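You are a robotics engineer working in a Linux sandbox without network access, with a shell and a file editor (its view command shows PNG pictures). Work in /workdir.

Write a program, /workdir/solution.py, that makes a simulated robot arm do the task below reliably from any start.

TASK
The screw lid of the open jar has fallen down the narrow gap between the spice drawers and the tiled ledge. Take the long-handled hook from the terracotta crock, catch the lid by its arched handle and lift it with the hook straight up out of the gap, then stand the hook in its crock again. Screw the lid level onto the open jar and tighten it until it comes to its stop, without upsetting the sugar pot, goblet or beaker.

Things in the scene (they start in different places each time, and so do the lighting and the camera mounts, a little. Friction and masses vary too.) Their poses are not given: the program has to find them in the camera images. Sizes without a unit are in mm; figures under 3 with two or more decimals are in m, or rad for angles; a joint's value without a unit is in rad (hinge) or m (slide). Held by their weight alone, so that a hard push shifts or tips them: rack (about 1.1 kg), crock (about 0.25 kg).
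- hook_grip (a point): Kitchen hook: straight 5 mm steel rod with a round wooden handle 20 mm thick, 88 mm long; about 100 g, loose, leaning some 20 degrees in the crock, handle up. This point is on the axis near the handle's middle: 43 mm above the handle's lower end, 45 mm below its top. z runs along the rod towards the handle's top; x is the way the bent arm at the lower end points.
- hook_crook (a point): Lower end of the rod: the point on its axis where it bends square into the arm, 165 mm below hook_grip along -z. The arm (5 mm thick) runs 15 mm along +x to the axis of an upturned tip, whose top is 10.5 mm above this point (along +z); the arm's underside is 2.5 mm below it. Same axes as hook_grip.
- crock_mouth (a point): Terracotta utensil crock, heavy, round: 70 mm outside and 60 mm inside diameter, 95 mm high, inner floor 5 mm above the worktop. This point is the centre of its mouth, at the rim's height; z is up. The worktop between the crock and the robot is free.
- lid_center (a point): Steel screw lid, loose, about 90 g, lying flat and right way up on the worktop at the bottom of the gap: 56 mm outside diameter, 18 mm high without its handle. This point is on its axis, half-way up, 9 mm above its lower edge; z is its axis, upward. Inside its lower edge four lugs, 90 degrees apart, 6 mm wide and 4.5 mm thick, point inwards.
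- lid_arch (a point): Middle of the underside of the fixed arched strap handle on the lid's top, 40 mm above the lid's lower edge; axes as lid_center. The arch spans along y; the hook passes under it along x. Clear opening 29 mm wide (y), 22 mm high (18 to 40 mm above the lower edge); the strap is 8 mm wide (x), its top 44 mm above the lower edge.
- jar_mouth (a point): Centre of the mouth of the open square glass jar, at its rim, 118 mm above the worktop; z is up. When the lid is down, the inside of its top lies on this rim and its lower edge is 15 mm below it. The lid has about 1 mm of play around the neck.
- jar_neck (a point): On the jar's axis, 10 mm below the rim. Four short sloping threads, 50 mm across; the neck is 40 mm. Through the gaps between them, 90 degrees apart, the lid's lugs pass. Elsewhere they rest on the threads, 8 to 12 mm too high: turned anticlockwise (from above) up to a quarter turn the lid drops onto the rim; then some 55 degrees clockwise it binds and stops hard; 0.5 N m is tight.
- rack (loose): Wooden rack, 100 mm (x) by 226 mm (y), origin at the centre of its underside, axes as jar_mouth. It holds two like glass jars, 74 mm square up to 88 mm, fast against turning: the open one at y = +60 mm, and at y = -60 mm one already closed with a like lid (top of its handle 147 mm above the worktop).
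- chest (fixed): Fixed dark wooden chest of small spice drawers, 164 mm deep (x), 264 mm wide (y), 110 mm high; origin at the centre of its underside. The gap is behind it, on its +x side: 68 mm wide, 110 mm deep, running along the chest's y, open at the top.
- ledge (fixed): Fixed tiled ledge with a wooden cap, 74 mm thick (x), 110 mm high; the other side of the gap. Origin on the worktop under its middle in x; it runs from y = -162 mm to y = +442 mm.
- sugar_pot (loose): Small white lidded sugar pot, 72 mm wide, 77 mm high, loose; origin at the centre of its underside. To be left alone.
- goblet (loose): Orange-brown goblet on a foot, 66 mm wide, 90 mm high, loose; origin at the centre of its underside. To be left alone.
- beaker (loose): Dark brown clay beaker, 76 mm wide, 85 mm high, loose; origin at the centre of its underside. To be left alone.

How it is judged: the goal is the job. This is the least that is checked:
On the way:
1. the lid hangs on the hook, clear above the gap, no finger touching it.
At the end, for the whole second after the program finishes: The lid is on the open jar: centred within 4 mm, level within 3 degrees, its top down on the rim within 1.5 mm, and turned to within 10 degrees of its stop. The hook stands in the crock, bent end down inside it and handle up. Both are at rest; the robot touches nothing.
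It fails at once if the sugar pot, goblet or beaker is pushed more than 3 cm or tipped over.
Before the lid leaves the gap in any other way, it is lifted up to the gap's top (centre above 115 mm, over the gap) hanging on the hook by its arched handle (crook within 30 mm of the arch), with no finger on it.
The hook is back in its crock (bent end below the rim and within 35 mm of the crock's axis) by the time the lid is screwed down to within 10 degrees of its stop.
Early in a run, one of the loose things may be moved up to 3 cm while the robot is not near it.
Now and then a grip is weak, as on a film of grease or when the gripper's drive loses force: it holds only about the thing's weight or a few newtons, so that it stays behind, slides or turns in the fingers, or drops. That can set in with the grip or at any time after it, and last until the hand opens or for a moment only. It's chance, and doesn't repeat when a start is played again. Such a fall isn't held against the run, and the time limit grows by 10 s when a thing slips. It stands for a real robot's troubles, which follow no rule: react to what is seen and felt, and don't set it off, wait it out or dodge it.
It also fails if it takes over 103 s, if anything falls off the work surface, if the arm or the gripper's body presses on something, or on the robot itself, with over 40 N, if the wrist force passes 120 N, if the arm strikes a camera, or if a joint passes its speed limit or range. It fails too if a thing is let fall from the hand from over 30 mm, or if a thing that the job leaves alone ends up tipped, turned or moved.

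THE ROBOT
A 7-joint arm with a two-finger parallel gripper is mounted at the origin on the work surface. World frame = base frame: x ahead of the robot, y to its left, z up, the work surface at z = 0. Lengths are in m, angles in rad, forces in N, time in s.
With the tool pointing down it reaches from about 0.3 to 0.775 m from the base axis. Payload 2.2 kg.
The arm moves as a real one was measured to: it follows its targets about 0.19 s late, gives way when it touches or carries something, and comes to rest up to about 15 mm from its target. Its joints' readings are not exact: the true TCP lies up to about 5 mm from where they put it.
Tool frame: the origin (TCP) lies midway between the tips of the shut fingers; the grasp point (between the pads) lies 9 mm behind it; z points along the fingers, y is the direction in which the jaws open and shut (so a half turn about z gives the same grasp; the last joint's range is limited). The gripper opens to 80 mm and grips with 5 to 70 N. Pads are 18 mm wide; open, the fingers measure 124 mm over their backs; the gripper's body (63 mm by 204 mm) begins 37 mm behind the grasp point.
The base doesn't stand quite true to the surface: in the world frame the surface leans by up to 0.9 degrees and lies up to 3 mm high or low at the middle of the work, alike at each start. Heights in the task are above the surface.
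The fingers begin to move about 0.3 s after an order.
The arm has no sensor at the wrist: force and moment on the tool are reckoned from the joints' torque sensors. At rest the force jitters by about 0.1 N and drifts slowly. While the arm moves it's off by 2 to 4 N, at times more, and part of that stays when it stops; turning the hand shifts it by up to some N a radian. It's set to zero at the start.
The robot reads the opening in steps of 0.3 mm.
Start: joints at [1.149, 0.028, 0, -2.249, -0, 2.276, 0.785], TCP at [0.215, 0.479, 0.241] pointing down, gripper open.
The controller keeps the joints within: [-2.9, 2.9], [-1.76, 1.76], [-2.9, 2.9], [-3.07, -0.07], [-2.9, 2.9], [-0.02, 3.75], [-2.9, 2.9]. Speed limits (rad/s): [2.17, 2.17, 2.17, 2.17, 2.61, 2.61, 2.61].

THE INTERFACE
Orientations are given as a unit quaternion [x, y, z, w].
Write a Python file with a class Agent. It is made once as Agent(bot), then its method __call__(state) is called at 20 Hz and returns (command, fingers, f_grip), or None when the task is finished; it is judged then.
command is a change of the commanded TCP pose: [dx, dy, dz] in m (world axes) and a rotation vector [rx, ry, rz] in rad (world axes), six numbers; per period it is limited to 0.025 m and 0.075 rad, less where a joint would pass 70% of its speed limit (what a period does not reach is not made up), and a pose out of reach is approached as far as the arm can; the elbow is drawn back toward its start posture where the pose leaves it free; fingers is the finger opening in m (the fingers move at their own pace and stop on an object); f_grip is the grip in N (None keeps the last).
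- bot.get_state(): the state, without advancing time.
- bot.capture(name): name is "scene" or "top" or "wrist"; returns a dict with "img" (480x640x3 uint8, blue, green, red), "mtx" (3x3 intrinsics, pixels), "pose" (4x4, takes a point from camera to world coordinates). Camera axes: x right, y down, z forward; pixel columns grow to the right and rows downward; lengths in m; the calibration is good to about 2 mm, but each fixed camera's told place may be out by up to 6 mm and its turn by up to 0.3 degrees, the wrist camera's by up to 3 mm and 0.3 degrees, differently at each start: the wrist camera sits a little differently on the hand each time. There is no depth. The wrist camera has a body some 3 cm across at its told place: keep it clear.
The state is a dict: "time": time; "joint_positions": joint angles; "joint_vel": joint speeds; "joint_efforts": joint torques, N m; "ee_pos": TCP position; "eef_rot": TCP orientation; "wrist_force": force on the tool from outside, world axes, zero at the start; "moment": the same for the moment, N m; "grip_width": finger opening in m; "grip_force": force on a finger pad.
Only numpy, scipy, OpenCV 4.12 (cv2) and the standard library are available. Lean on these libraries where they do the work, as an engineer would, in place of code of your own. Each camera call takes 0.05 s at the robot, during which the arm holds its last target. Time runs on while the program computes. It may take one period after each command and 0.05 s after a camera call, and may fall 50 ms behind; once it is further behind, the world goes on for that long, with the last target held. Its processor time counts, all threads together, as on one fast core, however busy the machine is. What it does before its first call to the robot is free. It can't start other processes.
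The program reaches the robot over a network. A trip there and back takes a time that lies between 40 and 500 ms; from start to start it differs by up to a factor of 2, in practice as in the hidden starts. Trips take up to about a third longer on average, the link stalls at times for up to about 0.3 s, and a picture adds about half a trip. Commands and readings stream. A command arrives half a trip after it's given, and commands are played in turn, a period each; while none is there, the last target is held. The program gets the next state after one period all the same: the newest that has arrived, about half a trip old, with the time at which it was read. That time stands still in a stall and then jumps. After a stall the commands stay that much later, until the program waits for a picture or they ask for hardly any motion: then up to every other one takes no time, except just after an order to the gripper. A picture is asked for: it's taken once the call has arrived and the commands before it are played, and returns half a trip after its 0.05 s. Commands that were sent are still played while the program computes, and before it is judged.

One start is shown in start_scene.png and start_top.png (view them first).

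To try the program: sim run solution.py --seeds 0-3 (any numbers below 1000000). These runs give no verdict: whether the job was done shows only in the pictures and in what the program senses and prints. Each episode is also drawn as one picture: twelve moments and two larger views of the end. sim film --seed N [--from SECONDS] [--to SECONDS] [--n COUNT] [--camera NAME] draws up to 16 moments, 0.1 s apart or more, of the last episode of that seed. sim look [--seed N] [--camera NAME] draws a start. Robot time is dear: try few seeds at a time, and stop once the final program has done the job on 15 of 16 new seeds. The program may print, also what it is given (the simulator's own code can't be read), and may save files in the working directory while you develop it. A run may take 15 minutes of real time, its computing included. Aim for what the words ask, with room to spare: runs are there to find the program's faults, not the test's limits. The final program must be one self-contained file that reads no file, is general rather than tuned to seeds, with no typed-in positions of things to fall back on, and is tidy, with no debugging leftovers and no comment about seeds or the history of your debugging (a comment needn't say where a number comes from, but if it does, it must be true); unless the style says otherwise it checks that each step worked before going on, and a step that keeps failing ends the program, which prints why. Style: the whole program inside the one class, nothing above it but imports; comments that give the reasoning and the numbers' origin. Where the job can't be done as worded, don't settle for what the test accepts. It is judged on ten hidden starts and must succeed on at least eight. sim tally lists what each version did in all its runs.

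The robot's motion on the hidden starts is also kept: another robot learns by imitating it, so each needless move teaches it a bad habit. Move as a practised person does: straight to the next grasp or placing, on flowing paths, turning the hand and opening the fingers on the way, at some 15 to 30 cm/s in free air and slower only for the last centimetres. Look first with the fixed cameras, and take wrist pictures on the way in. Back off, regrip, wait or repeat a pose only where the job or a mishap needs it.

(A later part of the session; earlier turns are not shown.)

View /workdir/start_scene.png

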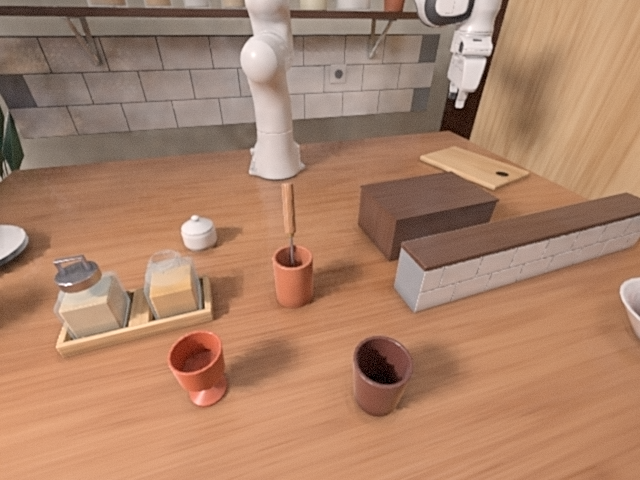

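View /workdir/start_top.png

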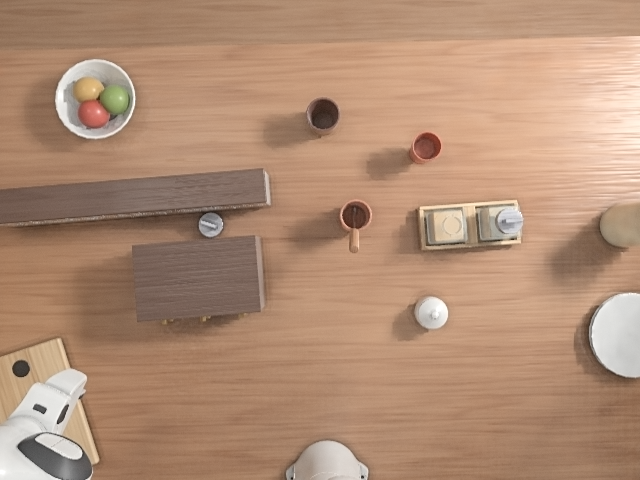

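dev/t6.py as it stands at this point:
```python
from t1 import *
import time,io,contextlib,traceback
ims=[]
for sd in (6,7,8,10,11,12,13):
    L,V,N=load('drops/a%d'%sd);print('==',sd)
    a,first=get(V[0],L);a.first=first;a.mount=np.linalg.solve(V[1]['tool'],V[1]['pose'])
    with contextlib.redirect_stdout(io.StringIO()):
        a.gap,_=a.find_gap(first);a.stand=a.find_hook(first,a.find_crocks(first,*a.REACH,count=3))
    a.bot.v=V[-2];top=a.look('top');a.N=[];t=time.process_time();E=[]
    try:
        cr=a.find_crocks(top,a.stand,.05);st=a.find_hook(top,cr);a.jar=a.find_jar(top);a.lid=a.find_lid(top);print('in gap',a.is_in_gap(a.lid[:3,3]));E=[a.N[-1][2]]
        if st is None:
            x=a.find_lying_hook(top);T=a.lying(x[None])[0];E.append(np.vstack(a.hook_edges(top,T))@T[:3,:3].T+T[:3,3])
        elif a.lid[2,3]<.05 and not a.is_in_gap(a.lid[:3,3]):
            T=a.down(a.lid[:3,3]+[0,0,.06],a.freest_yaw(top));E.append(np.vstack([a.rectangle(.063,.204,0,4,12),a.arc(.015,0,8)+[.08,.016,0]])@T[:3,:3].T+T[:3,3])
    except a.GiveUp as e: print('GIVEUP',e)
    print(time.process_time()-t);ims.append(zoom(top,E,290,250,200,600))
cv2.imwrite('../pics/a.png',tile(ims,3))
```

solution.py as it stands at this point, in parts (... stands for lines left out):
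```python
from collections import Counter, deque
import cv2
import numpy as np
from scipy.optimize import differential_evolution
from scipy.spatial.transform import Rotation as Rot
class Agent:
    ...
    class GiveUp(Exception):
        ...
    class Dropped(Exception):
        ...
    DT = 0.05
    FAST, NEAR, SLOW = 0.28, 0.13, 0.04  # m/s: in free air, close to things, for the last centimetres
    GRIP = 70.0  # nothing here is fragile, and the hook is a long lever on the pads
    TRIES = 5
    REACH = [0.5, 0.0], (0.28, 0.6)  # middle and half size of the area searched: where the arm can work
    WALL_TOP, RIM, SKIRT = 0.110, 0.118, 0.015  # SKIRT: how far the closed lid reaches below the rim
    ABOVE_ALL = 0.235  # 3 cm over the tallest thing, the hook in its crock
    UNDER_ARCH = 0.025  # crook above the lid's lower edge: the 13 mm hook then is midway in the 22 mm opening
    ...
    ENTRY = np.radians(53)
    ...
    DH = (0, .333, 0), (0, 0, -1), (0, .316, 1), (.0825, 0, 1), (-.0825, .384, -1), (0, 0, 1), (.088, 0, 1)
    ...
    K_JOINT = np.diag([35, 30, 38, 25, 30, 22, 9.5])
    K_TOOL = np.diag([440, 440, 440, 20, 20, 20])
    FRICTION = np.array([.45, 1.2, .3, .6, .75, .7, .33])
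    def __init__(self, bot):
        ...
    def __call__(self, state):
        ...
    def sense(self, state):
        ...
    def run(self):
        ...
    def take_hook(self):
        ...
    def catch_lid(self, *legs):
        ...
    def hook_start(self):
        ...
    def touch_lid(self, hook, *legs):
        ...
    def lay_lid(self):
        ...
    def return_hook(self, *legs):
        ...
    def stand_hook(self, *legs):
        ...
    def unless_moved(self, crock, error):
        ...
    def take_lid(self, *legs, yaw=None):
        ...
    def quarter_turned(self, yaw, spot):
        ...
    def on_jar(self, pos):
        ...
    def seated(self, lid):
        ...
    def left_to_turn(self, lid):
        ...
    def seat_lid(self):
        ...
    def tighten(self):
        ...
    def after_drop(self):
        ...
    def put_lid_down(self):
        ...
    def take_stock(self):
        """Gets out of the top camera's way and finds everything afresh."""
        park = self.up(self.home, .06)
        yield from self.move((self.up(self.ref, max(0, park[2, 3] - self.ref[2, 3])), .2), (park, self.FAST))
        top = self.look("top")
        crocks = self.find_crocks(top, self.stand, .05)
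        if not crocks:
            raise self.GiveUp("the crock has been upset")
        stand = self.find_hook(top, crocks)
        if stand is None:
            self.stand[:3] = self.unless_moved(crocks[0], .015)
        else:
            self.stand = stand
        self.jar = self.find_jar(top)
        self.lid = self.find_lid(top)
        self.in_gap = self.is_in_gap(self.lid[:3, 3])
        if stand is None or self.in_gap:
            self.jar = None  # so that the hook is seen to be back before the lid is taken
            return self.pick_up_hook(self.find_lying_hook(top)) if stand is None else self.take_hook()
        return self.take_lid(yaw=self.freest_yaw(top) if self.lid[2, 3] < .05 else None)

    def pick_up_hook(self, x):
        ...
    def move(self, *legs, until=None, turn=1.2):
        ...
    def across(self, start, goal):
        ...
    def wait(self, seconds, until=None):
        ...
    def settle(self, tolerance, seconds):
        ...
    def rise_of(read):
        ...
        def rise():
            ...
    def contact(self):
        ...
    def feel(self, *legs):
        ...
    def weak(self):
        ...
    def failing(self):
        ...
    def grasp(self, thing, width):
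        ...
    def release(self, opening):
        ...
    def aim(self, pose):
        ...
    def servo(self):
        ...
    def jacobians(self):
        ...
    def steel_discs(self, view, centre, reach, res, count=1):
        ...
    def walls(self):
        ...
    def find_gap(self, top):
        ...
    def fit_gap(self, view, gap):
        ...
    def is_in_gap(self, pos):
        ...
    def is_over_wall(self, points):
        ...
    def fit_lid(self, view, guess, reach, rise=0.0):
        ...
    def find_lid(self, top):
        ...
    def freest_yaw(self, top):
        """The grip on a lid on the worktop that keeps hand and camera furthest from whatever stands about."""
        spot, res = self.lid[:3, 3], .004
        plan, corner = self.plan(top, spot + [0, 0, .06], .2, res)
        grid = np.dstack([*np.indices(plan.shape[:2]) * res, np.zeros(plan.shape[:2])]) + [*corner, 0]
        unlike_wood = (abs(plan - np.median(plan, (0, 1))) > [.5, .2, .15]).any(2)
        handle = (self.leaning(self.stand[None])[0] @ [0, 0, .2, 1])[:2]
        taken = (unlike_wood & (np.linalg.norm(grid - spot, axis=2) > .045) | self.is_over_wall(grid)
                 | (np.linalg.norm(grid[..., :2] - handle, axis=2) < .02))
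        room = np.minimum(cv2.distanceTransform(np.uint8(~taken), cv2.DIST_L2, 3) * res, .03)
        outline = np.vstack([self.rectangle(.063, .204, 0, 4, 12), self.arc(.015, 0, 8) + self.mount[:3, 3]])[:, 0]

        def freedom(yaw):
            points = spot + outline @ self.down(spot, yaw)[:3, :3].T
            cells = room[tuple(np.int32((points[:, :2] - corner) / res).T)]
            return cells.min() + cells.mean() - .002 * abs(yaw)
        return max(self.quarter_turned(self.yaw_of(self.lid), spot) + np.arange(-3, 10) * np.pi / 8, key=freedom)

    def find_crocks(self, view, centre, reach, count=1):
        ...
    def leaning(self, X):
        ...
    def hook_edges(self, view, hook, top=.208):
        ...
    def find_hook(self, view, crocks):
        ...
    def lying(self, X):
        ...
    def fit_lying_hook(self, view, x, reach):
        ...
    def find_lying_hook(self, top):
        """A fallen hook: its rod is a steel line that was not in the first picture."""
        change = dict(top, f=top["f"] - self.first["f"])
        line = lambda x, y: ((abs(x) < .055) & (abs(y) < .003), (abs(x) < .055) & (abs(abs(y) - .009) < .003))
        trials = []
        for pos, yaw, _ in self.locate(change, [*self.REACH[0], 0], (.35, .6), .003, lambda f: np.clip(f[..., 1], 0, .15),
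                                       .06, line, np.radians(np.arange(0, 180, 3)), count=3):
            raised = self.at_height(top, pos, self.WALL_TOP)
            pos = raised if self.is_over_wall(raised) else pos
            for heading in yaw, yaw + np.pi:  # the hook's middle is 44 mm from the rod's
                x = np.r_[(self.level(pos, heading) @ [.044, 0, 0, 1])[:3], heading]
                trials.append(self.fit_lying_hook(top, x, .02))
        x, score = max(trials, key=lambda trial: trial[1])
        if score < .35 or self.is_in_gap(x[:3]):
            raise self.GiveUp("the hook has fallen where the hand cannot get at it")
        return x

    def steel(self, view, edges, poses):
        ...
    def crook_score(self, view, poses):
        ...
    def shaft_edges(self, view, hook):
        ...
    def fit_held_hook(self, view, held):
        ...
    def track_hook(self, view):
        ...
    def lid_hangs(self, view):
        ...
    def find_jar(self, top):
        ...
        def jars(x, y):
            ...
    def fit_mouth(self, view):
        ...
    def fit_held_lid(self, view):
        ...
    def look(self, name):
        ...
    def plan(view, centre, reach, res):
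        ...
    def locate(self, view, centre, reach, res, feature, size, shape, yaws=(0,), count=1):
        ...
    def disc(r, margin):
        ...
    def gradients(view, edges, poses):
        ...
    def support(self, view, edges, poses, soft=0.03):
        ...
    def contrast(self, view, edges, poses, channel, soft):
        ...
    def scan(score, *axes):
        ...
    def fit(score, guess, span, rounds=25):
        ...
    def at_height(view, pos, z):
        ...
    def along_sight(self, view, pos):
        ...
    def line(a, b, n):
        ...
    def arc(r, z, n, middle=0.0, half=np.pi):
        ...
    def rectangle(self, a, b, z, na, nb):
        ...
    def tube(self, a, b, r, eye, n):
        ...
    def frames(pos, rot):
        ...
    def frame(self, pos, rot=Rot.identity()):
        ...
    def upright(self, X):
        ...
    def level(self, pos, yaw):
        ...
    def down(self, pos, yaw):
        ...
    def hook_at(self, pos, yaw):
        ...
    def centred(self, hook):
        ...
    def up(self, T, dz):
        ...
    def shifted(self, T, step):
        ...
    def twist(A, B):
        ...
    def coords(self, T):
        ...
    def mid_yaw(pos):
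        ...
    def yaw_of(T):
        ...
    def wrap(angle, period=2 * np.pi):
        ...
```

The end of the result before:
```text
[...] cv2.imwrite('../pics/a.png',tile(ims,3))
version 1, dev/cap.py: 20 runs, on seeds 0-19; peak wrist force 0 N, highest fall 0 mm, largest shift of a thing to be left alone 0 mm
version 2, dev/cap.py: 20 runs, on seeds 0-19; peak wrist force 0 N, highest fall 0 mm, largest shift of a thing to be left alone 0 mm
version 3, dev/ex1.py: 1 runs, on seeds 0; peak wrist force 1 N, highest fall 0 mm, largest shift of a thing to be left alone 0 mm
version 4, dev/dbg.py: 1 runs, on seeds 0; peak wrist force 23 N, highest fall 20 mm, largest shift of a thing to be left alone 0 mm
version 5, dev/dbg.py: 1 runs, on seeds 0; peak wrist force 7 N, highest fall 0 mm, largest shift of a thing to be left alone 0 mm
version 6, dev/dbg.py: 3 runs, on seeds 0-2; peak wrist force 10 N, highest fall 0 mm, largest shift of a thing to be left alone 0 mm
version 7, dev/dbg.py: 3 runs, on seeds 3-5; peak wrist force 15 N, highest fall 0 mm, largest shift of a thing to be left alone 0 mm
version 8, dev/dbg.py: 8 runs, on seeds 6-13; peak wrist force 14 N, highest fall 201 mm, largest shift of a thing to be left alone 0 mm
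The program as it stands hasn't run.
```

```bash
cd /workdir && python3 - <<'P'
s=open('solution.py').read()
s=s.replace('''        if stand is None or self.in_gap:
            self.jar = None  # so that the hook is seen to be back before the lid is taken
            return self.pick_up_hook(self.find_lying_hook(top)) if stand is None else self.take_hook()
''','''        if stand is None or self.in_gap:
            step = self.pick_up_hook(self.find_lying_hook(top)) if stand is None else self.take_hook()
            self.jar = None  # so that the hook is seen to be back before the lid is taken
            return step
''')
s=s.replace('''        """A fallen hook: its rod is a steel line that was not in the first picture."""
        change = dict(top, f=top["f"] - self.first["f"])
''','''        """A fallen hook: its rod is a steel line that was not in the first picture. The rack is blanked out,
        as its glass would show such lines if it has been moved."""
        rack = (self.rectangle(.13, .256, -.04, 1, 1)[:, 0] - [0, .06, 0]) @ self.jar[:3, :3].T + self.jar[:3, 3]
        rack = np.int32(cv2.perspectiveTransform(rack[None], top["P"]))
        change = dict(top, f=cv2.fillPoly(top["f"] - self.first["f"], rack, 0))
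''')
s=s.replace("np.arange(-3, 10) * np.pi / 8","np.arange(-4, 10) * np.pi / 8")
open('solution.py','w').write(s)
P
cd dev && python3 t6.py
```

View /workdir/pics/a.png

```text
== 6
0.42   find_crocks ([ 0.5825 -0.0711  0.    ]) L0.19 0.77 
0.42   find_hook [ 0.5825 -0.0711  0.      1.7987  0.4235 -0.0835] 0.71 0.63 
0.42   find_jar <[ 0.503  -0.2394  0.118 ] yaw 9.8> L0.45 0.77 
0.42   fit_lid <[0.567  0.1918 0.    ] yaw 59.7> L0.39 0.72 0.81 0.81 
0.42   find_lid <[0.567  0.1918 0.    ] yaw 59.7> L0.39 0.72 0.81 0.81 
in gap True
0.40080488400000003
== 7
0.36   find_crocks ([ 0.6377 -0.0197  0.    ]) L0.36 0.8 
0.36   find_hook None 0.22 0.24 
0.36   find_jar <[ 0.4935 -0.2856  0.118 ] yaw 1.9> L0.46 0.71 
0.36   fit_lid <[ 0.5732  0.2746 -0.    ] yaw 138.7> L0.33 0.68 0.77 0.78 
0.36   find_lid <[ 0.5732  0.2746 -0.    ] yaw 138.7> L0.33 0.68 0.77 0.78 
in gap True
0.36   fit_lying_hook ([ 0.5401 -0.2376 -0.      0.0167], 0.2696) 0.24 0.27 
0.36   fit_lying_hook ([ 0.4395 -0.2396  0.      3.1589], 0.322) 0.2 0.32 
0.36   fit_lying_hook ([ 0.5887  0.3244 -0.      1.6882], 0.4838) 0.46 0.48 
0.36   fit_lying_hook ([ 0.5968  0.2359 -0.      4.7787], 0.4442) 0.42 0.44 
0.36   fit_lying_hook ([ 0.5373 -0.2367 -0.      2.9959], 0.2216) 0.14 0.22 
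0.36   fit_lying_hook ([ 0.6152 -0.2376  0.      6.2891], 0.1542) 0.14 0.15 
GIVEUP the hook has fallen where the hand cannot get at it
1.3494378289999998
== 8
0.47   find_crocks ([ 0.5958 -0.0365  0.    ]) L0.27 0.79 
0.47   find_hook None 0.26 0.33 
0.47   find_jar <[ 0.5221 -0.2955  0.118 ] yaw -2.9> L0.46 0.76 
0.47   fit_lid <[0.5643 0.2988 0.    ] yaw 140.0> L0.40 0.76 0.79 0.81 
0.47   find_lid <[0.5643 0.2988 0.    ] yaw 140.0> L0.40 0.76 0.79 0.81 
in gap True
0.47   fit_lying_hook ([0.499  0.3408 0.11   1.7475], 0.77) 0.62 0.77 
0.47   fit_lying_hook ([0.5085 0.2697 0.11   4.8353], 0.5013) 0.46 0.5 
0.47   fit_lying_hook ([ 0.4678 -0.3609 -0.      1.5995], 0.5171) 0.38 0.52 
0.47   fit_lying_hook ([ 0.4665 -0.4528  0.      4.6323], 0.3934) 0.27 0.39 
0.47   fit_lying_hook ([ 0.446  -0.4032  0.      1.5773], 0.234) 0.22 0.23 
0.47   fit_lying_hook ([ 0.464  -0.4881  0.      4.6268], 0.3193) 0.24 0.32 
0.47   find_lying_hook [0.499  0.3408 0.11   1.7475] 0.24 0.32 
1.0870109980000002
== 10
0.33   find_crocks ([ 0.5868 -0.0218  0.    ]) L0.23 0.74 
0.33   find_hook None 0.15 0.2 
0.33   find_jar <[ 0.524  -0.2724  0.118 ] yaw 14.4> L0.55 0.78 
0.33   fit_lid <[0.5127 0.2043 0.11  ] yaw 1.4> L0.30 0.73 0.74 0.75 
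0.33   find_lid <[0.5127 0.2043 0.11  ] yaw 1.4> L0.30 0.73 0.74 0.75 
in gap False
0.33   fit_lying_hook ([ 0.3625  0.2291 -0.      0.9018], 0.4605) 0.41 0.46 
0.33   fit_lying_hook ([0.3067 0.1578 0.     4.0436], 0.6053) 0.59 0.61 
0.33   fit_lying_hook ([ 0.544  -0.1973  0.      0.3106], 0.1543) 0.14 0.15 
0.33   fit_lying_hook ([ 0.4421 -0.2293 -0.      3.4354], 0.241) 0.17 0.24 
0.33   fit_lying_hook ([0.3802 0.258  0.     0.9796], 0.2857) 0.19 0.29 
0.33   fit_lying_hook ([ 0.3444  0.1973 -0.      4.1594], 0.2446) 0.23 0.24 
0.33   find_lying_hook [0.3067 0.1578 0.     4.0436] 0.23 0.24 
0.47262217900000003
== 11
0.39   find_crocks ([ 0.6117 -0.039  -0.    ]) L0.15 0.65 
0.39   find_hook [ 0.6117 -0.039  -0.      2.7321  0.5209 -0.0239] 0.67 0.59 
0.39   find_jar <[ 0.5151 -0.2661  0.118 ] yaw 9.6> L0.69 0.75 
0.39   fit_lid <[ 0.5481  0.2606 -0.    ] yaw 173.3> L0.48 0.76 0.74 0.76 
0.39   find_lid <[ 0.5481  0.2606 -0.    ] yaw 173.3> L0.48 0.76 0.74 0.76 
in gap True
0.15867035800000018
== 12
0.41   find_crocks ([ 0.608  -0.0025  0.    ]) L0.21 0.68 
0.41   find_hook [ 0.608  -0.0025  0.      3.3504  0.32   -0.2283] 0.73 0.7 
0.41   find_jar <[ 0.4862 -0.2762  0.118 ] yaw -1.6> L0.48 0.75 
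0.41   fit_lid <[ 0.4587  0.1151 -0.    ] yaw 178.8> L0.44 0.7 0.64 0.65 
0.41   find_lid <[ 0.4587  0.1151 -0.    ] yaw 178.8> L0.44 0.7 0.64 0.65 
in gap False
0.41   freest_yaw -1.591 
0.16871930100000032
== 13
0.31   find_crocks ([ 0.6145 -0.0654  0.    ]) L0.12 0.7 
0.31   find_hook [ 0.6145 -0.0654  0.      3.2752  0.4578 -0.1915] 0.67 0.63 
0.31   find_jar <[ 0.4972 -0.3007  0.118 ] yaw -3.0> L0.36 0.74 
0.31   fit_lid <[ 0.5125 -0.1507 -0.    ] yaw 158.5> L0.37 0.69 0.52 0.53 
0.31   find_lid <[ 0.5125 -0.1507 -0.    ] yaw 158.5> L0.37 0.69 0.52 0.53 
in gap False
0.31   freest_yaw 0.8032 
0.16085360100000035
```

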